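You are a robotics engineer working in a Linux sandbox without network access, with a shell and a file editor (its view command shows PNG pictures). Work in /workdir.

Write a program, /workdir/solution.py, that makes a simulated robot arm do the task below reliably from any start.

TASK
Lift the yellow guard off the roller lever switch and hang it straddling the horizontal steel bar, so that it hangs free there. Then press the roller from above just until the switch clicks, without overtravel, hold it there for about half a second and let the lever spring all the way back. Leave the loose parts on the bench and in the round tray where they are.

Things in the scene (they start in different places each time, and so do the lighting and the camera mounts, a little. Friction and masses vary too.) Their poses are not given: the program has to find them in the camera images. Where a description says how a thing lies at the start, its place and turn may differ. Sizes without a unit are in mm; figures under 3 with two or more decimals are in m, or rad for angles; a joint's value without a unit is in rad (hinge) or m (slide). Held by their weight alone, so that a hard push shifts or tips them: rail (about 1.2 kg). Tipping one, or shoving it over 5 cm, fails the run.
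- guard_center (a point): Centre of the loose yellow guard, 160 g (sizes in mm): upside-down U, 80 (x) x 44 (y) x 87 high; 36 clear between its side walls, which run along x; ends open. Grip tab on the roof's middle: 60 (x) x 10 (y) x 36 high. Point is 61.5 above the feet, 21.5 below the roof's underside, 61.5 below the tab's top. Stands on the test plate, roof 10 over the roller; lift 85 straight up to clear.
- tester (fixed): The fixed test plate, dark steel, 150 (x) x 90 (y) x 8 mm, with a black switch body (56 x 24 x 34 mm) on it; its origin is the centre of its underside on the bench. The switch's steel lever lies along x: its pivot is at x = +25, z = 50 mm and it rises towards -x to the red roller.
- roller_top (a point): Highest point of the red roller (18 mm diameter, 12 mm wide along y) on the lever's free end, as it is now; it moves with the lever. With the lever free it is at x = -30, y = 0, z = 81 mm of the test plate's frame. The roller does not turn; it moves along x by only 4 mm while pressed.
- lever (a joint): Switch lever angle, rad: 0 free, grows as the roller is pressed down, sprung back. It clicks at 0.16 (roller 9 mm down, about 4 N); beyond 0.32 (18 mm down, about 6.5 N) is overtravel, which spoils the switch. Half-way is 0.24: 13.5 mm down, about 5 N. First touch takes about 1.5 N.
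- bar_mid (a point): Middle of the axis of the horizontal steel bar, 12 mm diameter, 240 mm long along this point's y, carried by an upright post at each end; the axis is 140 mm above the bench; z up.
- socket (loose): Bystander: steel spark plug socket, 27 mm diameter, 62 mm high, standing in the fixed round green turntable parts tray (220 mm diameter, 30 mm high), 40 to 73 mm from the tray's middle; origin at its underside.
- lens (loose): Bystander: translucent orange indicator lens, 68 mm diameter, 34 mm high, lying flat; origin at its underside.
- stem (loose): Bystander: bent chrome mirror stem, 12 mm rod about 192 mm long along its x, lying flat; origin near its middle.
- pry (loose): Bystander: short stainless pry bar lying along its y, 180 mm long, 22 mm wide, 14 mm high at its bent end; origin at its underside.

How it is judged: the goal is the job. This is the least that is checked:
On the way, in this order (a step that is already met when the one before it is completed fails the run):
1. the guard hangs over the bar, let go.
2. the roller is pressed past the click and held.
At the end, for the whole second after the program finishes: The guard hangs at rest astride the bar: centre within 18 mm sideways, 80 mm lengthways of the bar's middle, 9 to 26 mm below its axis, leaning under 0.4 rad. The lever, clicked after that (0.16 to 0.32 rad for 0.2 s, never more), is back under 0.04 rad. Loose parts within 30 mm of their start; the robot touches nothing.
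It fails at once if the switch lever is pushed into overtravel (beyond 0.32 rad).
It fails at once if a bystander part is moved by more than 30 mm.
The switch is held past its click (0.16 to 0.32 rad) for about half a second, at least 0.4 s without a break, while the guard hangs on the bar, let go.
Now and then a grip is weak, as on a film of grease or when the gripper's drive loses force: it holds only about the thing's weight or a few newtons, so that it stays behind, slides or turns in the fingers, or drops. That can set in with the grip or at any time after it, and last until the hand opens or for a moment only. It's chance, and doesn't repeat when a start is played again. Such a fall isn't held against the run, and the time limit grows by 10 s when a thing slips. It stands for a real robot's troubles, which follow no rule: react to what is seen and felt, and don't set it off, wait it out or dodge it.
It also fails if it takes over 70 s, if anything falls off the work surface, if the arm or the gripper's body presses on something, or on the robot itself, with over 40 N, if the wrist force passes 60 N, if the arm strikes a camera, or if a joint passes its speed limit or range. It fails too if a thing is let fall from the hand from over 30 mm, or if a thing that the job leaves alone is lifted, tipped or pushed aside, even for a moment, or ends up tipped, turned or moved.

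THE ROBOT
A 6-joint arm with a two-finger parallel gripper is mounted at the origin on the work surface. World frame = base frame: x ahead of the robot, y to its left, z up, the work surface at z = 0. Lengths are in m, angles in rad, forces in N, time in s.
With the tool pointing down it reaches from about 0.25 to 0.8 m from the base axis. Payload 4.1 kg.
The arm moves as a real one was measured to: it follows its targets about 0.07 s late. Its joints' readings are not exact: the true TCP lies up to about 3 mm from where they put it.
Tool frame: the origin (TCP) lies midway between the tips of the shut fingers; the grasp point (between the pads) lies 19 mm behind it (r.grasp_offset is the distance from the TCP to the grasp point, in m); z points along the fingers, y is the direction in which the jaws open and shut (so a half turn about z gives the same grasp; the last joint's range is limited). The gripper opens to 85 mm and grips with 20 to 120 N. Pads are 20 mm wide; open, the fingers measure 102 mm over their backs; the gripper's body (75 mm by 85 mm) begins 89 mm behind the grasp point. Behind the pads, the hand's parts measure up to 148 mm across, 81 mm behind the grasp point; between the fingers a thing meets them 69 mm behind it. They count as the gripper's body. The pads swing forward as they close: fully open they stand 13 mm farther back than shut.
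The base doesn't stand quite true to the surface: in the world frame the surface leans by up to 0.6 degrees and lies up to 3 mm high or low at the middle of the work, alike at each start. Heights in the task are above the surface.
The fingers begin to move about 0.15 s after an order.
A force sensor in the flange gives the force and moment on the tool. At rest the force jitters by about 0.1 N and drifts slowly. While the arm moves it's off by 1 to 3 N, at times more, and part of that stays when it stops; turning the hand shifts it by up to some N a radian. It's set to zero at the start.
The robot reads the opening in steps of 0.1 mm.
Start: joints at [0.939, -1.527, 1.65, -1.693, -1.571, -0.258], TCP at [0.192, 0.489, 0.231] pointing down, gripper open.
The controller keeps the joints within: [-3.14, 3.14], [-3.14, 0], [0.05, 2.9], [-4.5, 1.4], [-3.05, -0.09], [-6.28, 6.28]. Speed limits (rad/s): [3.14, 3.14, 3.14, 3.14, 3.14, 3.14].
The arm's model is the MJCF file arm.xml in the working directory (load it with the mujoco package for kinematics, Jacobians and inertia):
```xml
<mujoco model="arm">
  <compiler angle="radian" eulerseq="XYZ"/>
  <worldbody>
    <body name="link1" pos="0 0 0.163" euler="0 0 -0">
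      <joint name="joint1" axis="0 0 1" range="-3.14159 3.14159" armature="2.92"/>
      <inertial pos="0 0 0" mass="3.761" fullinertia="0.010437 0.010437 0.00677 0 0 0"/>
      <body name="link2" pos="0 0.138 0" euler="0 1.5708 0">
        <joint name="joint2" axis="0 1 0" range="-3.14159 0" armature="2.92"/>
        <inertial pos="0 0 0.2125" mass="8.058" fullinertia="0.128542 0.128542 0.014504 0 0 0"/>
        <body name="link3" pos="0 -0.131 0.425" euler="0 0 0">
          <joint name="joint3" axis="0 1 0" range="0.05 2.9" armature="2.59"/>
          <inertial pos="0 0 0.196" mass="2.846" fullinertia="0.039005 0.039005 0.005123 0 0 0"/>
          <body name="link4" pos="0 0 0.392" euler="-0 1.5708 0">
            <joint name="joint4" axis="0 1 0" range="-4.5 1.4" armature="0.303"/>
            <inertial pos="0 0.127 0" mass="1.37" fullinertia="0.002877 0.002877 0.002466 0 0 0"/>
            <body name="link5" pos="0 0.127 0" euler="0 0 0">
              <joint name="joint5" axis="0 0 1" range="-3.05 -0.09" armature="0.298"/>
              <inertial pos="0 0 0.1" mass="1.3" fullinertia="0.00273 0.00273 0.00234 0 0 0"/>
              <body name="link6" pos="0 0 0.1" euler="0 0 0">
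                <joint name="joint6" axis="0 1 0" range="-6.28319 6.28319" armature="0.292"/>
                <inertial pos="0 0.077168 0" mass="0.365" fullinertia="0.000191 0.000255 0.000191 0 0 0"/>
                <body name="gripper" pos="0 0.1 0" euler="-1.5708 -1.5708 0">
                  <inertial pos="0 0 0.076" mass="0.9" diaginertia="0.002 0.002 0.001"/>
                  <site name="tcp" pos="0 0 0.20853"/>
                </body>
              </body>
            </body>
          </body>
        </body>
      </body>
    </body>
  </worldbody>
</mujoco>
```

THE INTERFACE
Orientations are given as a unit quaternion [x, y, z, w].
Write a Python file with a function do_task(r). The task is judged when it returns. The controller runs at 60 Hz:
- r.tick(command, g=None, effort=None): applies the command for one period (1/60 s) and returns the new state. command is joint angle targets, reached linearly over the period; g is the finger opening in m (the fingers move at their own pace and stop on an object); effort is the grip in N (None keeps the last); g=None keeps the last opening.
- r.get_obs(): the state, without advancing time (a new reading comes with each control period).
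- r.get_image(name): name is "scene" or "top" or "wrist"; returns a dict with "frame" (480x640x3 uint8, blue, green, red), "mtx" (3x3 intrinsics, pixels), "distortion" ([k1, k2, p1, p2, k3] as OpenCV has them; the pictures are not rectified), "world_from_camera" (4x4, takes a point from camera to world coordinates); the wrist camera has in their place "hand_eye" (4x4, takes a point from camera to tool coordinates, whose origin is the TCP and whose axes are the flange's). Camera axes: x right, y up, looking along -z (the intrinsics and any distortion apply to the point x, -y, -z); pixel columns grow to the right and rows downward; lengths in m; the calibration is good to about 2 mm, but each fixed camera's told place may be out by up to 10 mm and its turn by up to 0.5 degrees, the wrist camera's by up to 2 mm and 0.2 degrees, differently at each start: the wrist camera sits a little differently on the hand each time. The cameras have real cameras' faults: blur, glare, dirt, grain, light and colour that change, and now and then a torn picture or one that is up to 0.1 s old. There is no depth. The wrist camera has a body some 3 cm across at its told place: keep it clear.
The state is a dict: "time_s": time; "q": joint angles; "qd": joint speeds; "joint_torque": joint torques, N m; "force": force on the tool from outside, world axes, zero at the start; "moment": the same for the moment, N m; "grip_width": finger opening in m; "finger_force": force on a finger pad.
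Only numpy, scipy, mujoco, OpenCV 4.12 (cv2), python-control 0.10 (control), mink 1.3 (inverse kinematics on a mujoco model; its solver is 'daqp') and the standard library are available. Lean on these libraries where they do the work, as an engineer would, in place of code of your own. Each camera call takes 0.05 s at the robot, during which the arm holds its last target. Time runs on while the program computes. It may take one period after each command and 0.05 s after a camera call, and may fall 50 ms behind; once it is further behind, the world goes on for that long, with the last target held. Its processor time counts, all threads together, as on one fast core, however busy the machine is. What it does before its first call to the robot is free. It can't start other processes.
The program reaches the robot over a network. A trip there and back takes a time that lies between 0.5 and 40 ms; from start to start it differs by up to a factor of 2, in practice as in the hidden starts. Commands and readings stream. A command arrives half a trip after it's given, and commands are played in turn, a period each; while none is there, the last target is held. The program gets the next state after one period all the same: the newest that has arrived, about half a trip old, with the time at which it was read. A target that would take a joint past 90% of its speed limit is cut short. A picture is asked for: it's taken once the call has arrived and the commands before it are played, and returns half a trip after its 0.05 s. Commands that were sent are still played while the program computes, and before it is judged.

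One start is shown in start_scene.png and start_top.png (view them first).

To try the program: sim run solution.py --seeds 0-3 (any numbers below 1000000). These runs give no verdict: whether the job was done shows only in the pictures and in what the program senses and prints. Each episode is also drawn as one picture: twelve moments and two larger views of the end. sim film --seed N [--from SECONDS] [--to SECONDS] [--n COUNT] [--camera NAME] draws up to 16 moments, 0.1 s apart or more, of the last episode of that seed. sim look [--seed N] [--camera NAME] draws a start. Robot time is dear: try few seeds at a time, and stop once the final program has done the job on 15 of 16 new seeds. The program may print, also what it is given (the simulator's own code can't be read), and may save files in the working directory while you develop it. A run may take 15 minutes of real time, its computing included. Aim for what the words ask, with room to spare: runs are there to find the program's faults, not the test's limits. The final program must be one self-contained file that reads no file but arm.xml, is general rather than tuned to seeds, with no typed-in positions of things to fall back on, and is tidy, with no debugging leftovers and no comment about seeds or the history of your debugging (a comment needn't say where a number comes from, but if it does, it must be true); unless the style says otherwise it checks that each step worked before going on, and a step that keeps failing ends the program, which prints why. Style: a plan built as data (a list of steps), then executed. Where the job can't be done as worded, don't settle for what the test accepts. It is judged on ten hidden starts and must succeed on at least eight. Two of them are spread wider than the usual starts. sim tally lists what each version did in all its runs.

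View /workdir/start_scene.png

View /workdir/start_top.png

```bash
cd /workdir; ls -la; sim --help; sim run --help; sim look --help; sim film --help; nproc; python -V
```

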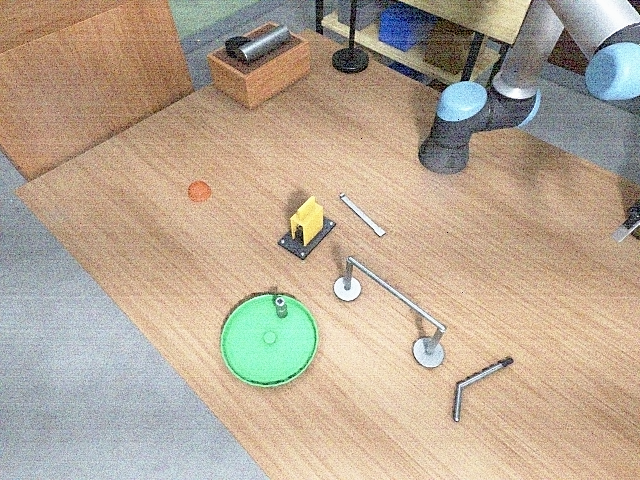

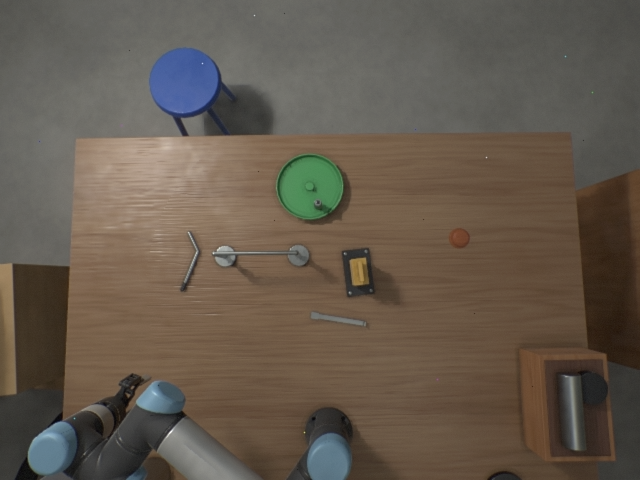

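```text
total 1076
drwxr-xr-x  3 agent agent   4096 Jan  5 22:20 .
drwxr-xr-x 23 root  root    4096 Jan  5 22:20 ..
-rw-r--r--  1 agent agent   1909 Jan  1  1970 arm.xml
drwxr-xr-x  2 agent agent   4096 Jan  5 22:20 pics
-rw-r--r--  1 agent agent 748084 Jan  1  1970 start_scene.png
-rw-r--r--  1 agent agent 334386 Jan  1  1970 start_top.png
usage: sim [-h] {run,look,film,tally} ...

positional arguments:
  {run,look,film,tally}

options:
  -h, --help            show this help message and exit
usage: sim run [-h] [--seeds SEEDS] [--film] program

positional arguments:
  program

options:
  -h, --help     show this help message and exit
  --seeds SEEDS
  --film
usage: sim look [-h] [--seed SEED] [--camera CAMERA]

options:
  -h, --help       show this help message and exit
  --seed SEED
  --camera CAMERA
usage: sim film [-h] [--seed SEED] [--from START] [--to STOP] [--n N]
                [--camera CAMERA]

options:
  -h, --help       show this help message and exit
  --seed SEED
  --from START
  --to STOP
  --n N
  --camera CAMERA
4
Python 3.13.15
```

```bash
cd /workdir; for s in 1 2 3 4 5 6 7 8 9 10 11 12; do sim look --seed $s --camera top; done; sim look --seed 1 --camera wrist; ls pics; sim tally
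```

```text
picture: /workdir/pics/look_1.png
picture: /workdir/pics/look_2.png
picture: /workdir/pics/look_3.png
picture: /workdir/pics/look_4.png
picture: /workdir/pics/look_5.png
picture: /workdir/pics/look_6.png
picture: /workdir/pics/look_7.png
picture: /workdir/pics/look_8.png
picture: /workdir/pics/look_9.png
picture: /workdir/pics/look_10.png
picture: /workdir/pics/look_11.png
picture: /workdir/pics/look_12.png
picture: /workdir/pics/look_13.png
look_1.png
look_10.png
look_11.png
look_12.png
look_13.png
look_2.png
look_3.png
look_4.png
look_5.png
look_6.png
look_7.png
look_8.png
look_9.png
no runs yet
```

```bash
cd /workdir; mkdir -p dev; python -c "
import cv2,numpy as np
I=[cv2.imread(f'pics/look_{i}.png') for i in range(1,13)]
print(I[0].shape)
cv2.imwrite('dev/m.png',np.vstack([np.hstack(I[i:i+3]) for i in range(0,12,3)]))"
```

View /workdir/dev/m.png

View /workdir/pics/look_13.png

```text
(480, 640, 3)
```

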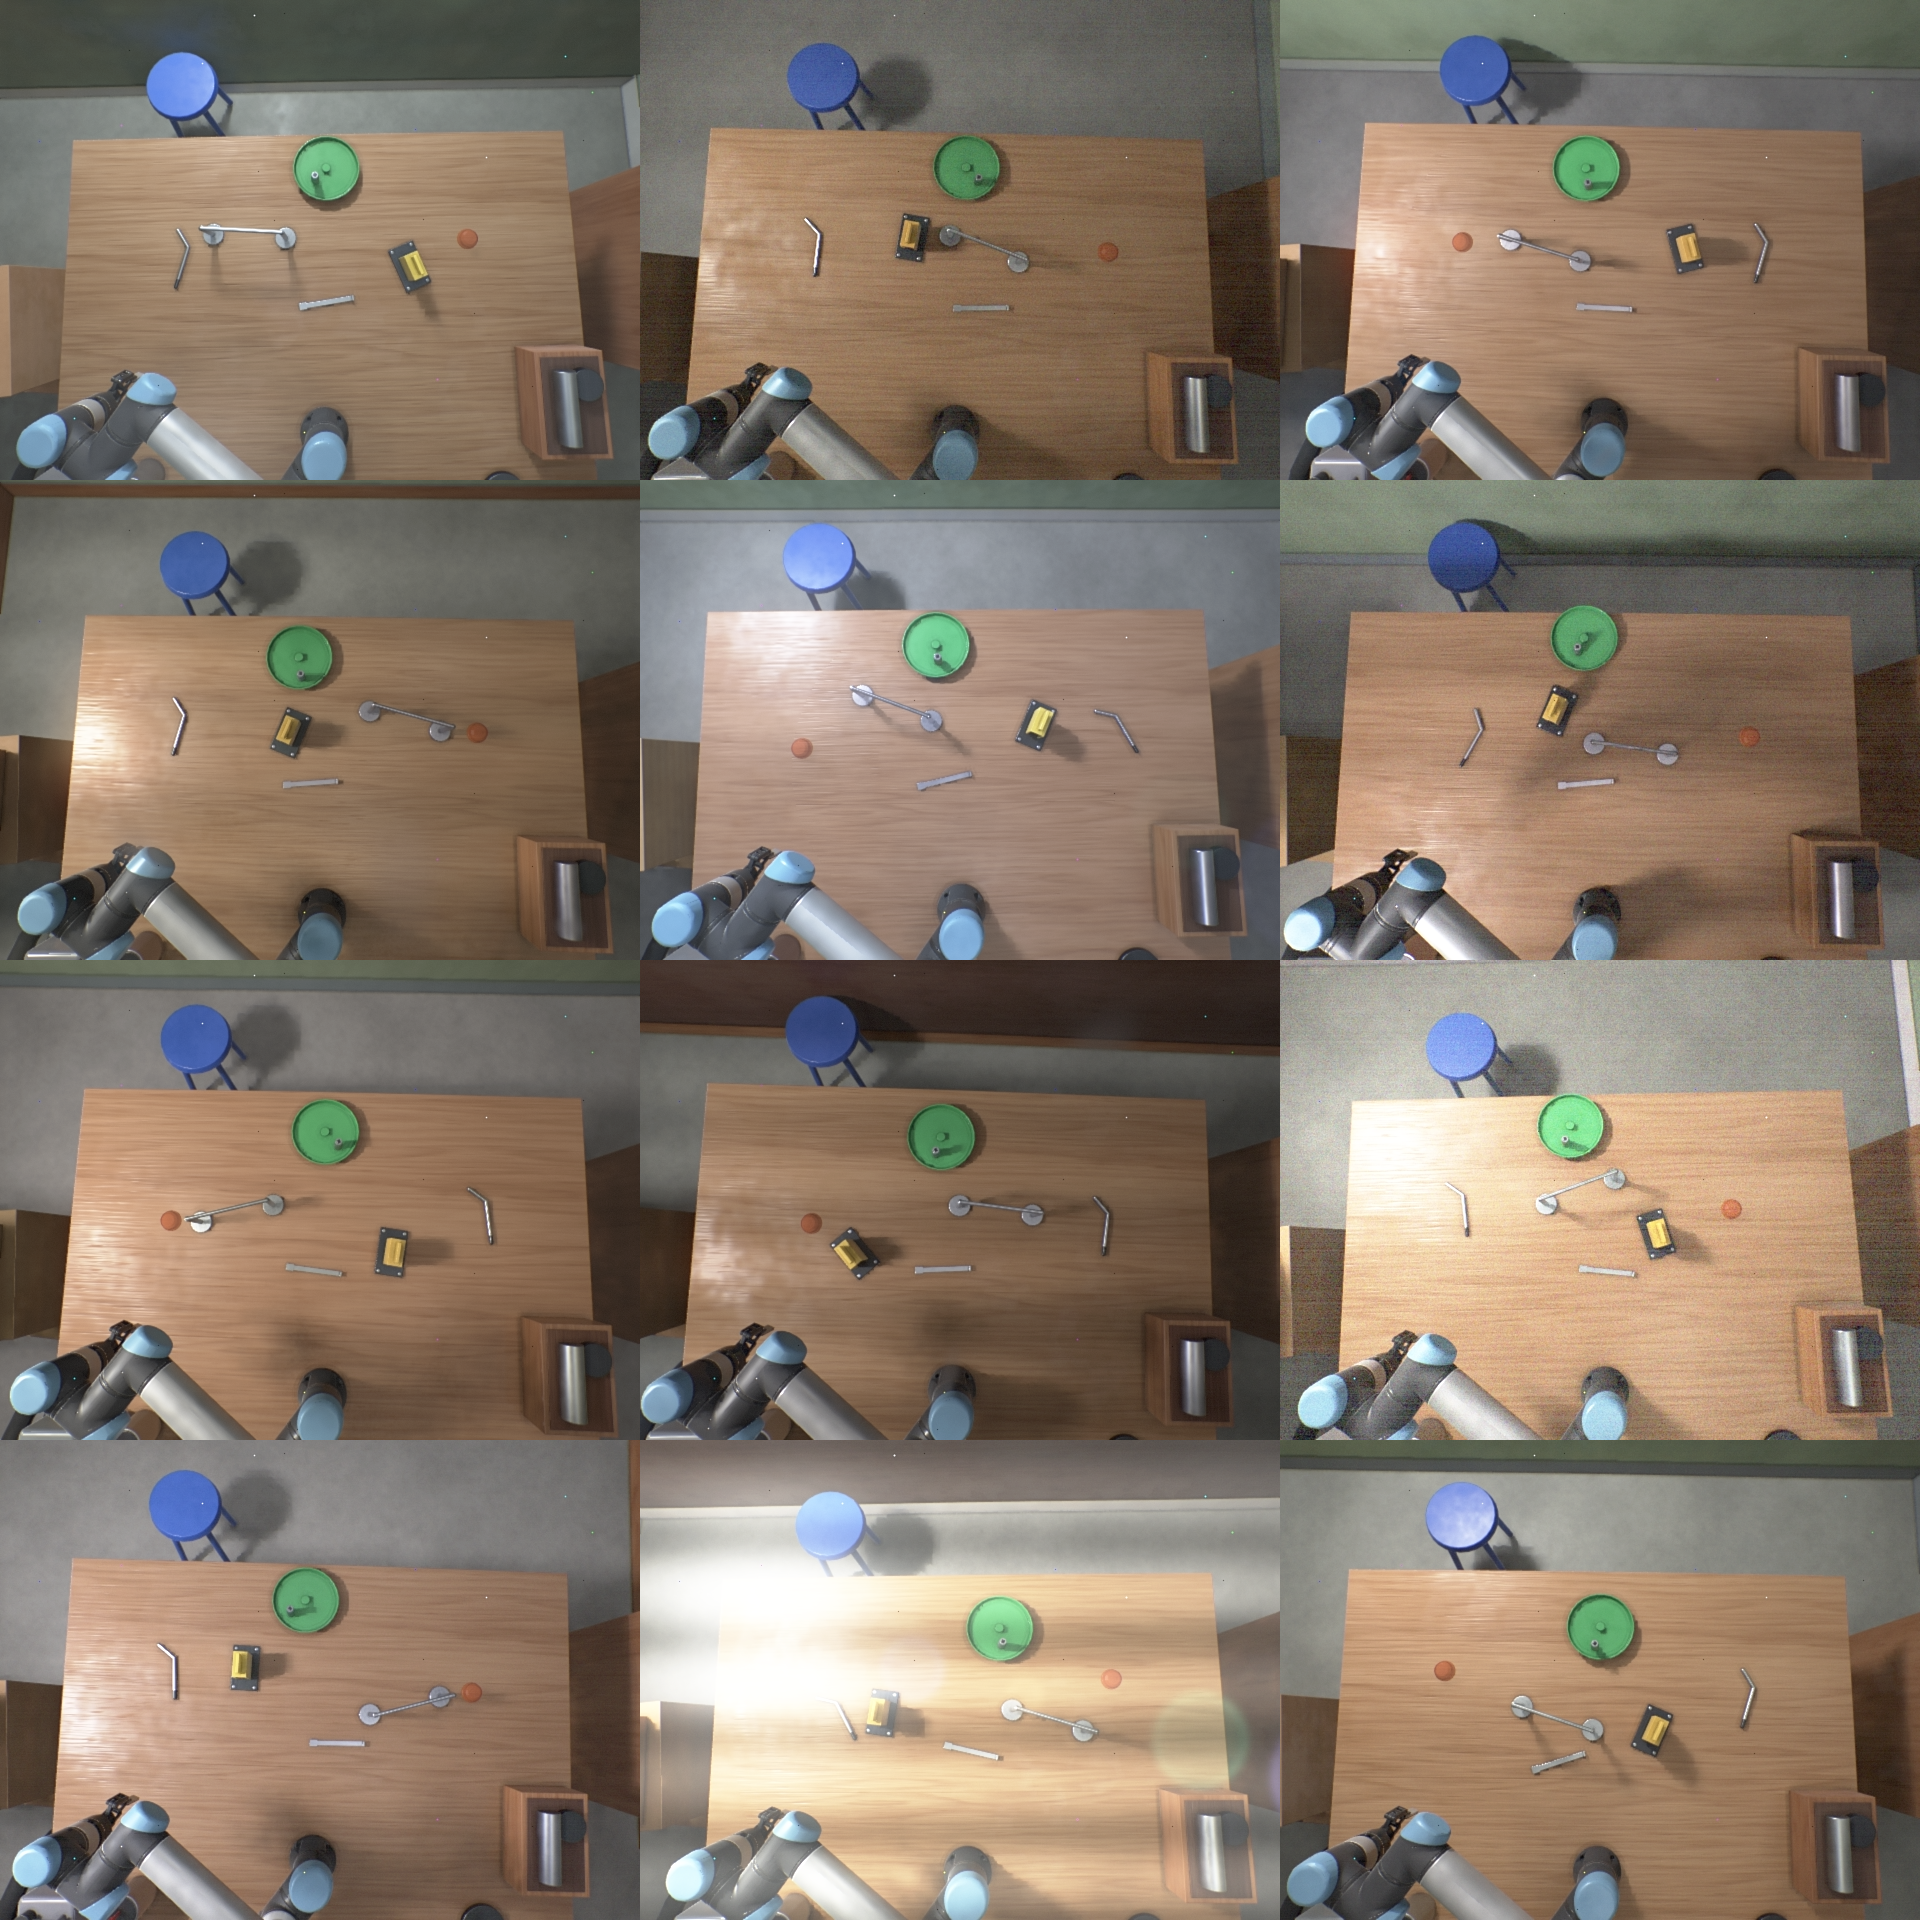

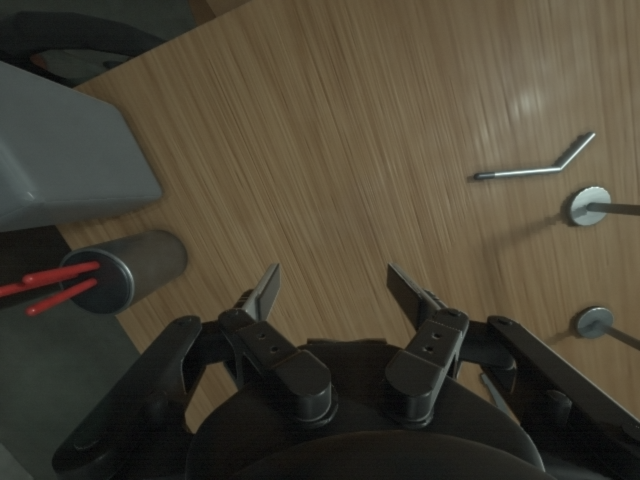

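```bash
cd /workdir; cat > dev/p0.py <<'E'
import pickle,numpy as np
def do_task(r):
    np.set_printoptions(precision=4,suppress=True)
    print(r.get_obs(), r.grasp_offset, [a for a in dir(r) if a[0]!='_'])
    D={}
    for n in ("scene","top","wrist"):
        D[n]=[r.get_image(n) for i in range(3)]
        print(n,{k:v for k,v in D[n][0].items() if k!='frame'})
    pickle.dump(D,open('dev/p0.pkl','wb'))
E
sim run dev/p0.py --seeds 1; ls dev; sim tally
```

```bash
cd /workdir; for s in 1 2 4 6 8 9 10 11 12; do sim look --seed $s --camera scene; done | awk '{print $2}' > dev/l.txt; python -c "
import cv2,numpy as np
I=[cv2.imread(l.strip()) for l in open('dev/l.txt')]
cv2.imwrite('dev/m.png',np.vstack([np.hstack(I[i:i+3]) for i in range(0,9,3)]))"
```

View /workdir/dev/m.png

```text
seed 1: ran (1.92 s)
  peaks (forces smoothed over 0.04 s; joint_speed as a share of its limit): {'wrist_N': 0.02, 'joint_speed': 0.0}
  printed:
    {'time_s': 0.0, 'q': array([ 0.9389, -1.5271,  1.6496, -1.6932, -1.5708, -0.2581]), 'qd': array([-0.0006,  0.0006, -0.0027, -0.0003,  0.0039,  0.0031]), 'joint_torque': array([  0.1779, -25.041 , -22.9305,  -2.5352,   0.0309,   0.0279]), 'force': array([0., 0., 0.]), 'moment': array([0.0064, 0.0043, 0.0024]), 'finger_force': 0.0, 'grip_width': 0.085375} 0.0188 ['IKError', 'get_image', 'get_obs', 'grasp_offset', 'tick']
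    scene {'mtx': array([[413.4,   0. , 314.8],
           [  0. , 413.4, 247.5],
           [  0. ,   0. ,   1. ]]), 'distortion': array([0.05, 0.  , 0.  , 0.  , 0.  ]), 'world_from_camera': array([[-0.6909, -0.597 ,  0.4077,  0.967 ],
           [ 0.7229, -0.575 ,  0.3832,  0.3786],
           [ 0.0057,  0.5594,  0.8288,  0.8827],
           [ 0.    ,  0.    ,  0.    ,  1.    ]])}
    top {'mtx': array([[391.46,   0.  , 321.97],
           [  0.  , 391.02, 241.88],
           [  0.  ,   0.  ,   1.  ]]), 'distortion': array([-0.0517,  0.0628,  0.0005,  0.001 , -0.0213]), 'world_from_camera': array([[-0.0199,  0.9928, -0.1183,  0.4408],
           [-0.9997, -0.021 , -0.0081, -0.0026],
           [-0.0105,  0.1181,  0.9929,  1.2821],
           [ 0.    ,  0.    ,  0.    ,  1.    ]])}
    wrist {'mtx': array([[231.5229,   0.    , 321.1369],
           [  0.    , 231.6257, 240.868 ],
           [  0.    ,   0.    ,   1.    ]]), 'distortion': array([0., 0., 0., 0., 0.]), 'hand_eye': array([[-0.0005,  0.9742,  0.2258,  0.067 ],
           [ 1.    ,  0.0004,  0.0008, -0.011 ],
           [ 0.0007,  0.2258, -0.9742, -0.1886],
           [ 0.    ,  0.    ,  0.    ,  1.    ]])}
1 run
m.png
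p0.pkl
p0.py
version 1, dev/p0.py: 1 runs, on seeds 1; peak wrist force 0 N, highest fall 0 mm, largest shift of a thing to be left alone 0 mm
The program as it stands hasn't run.
```

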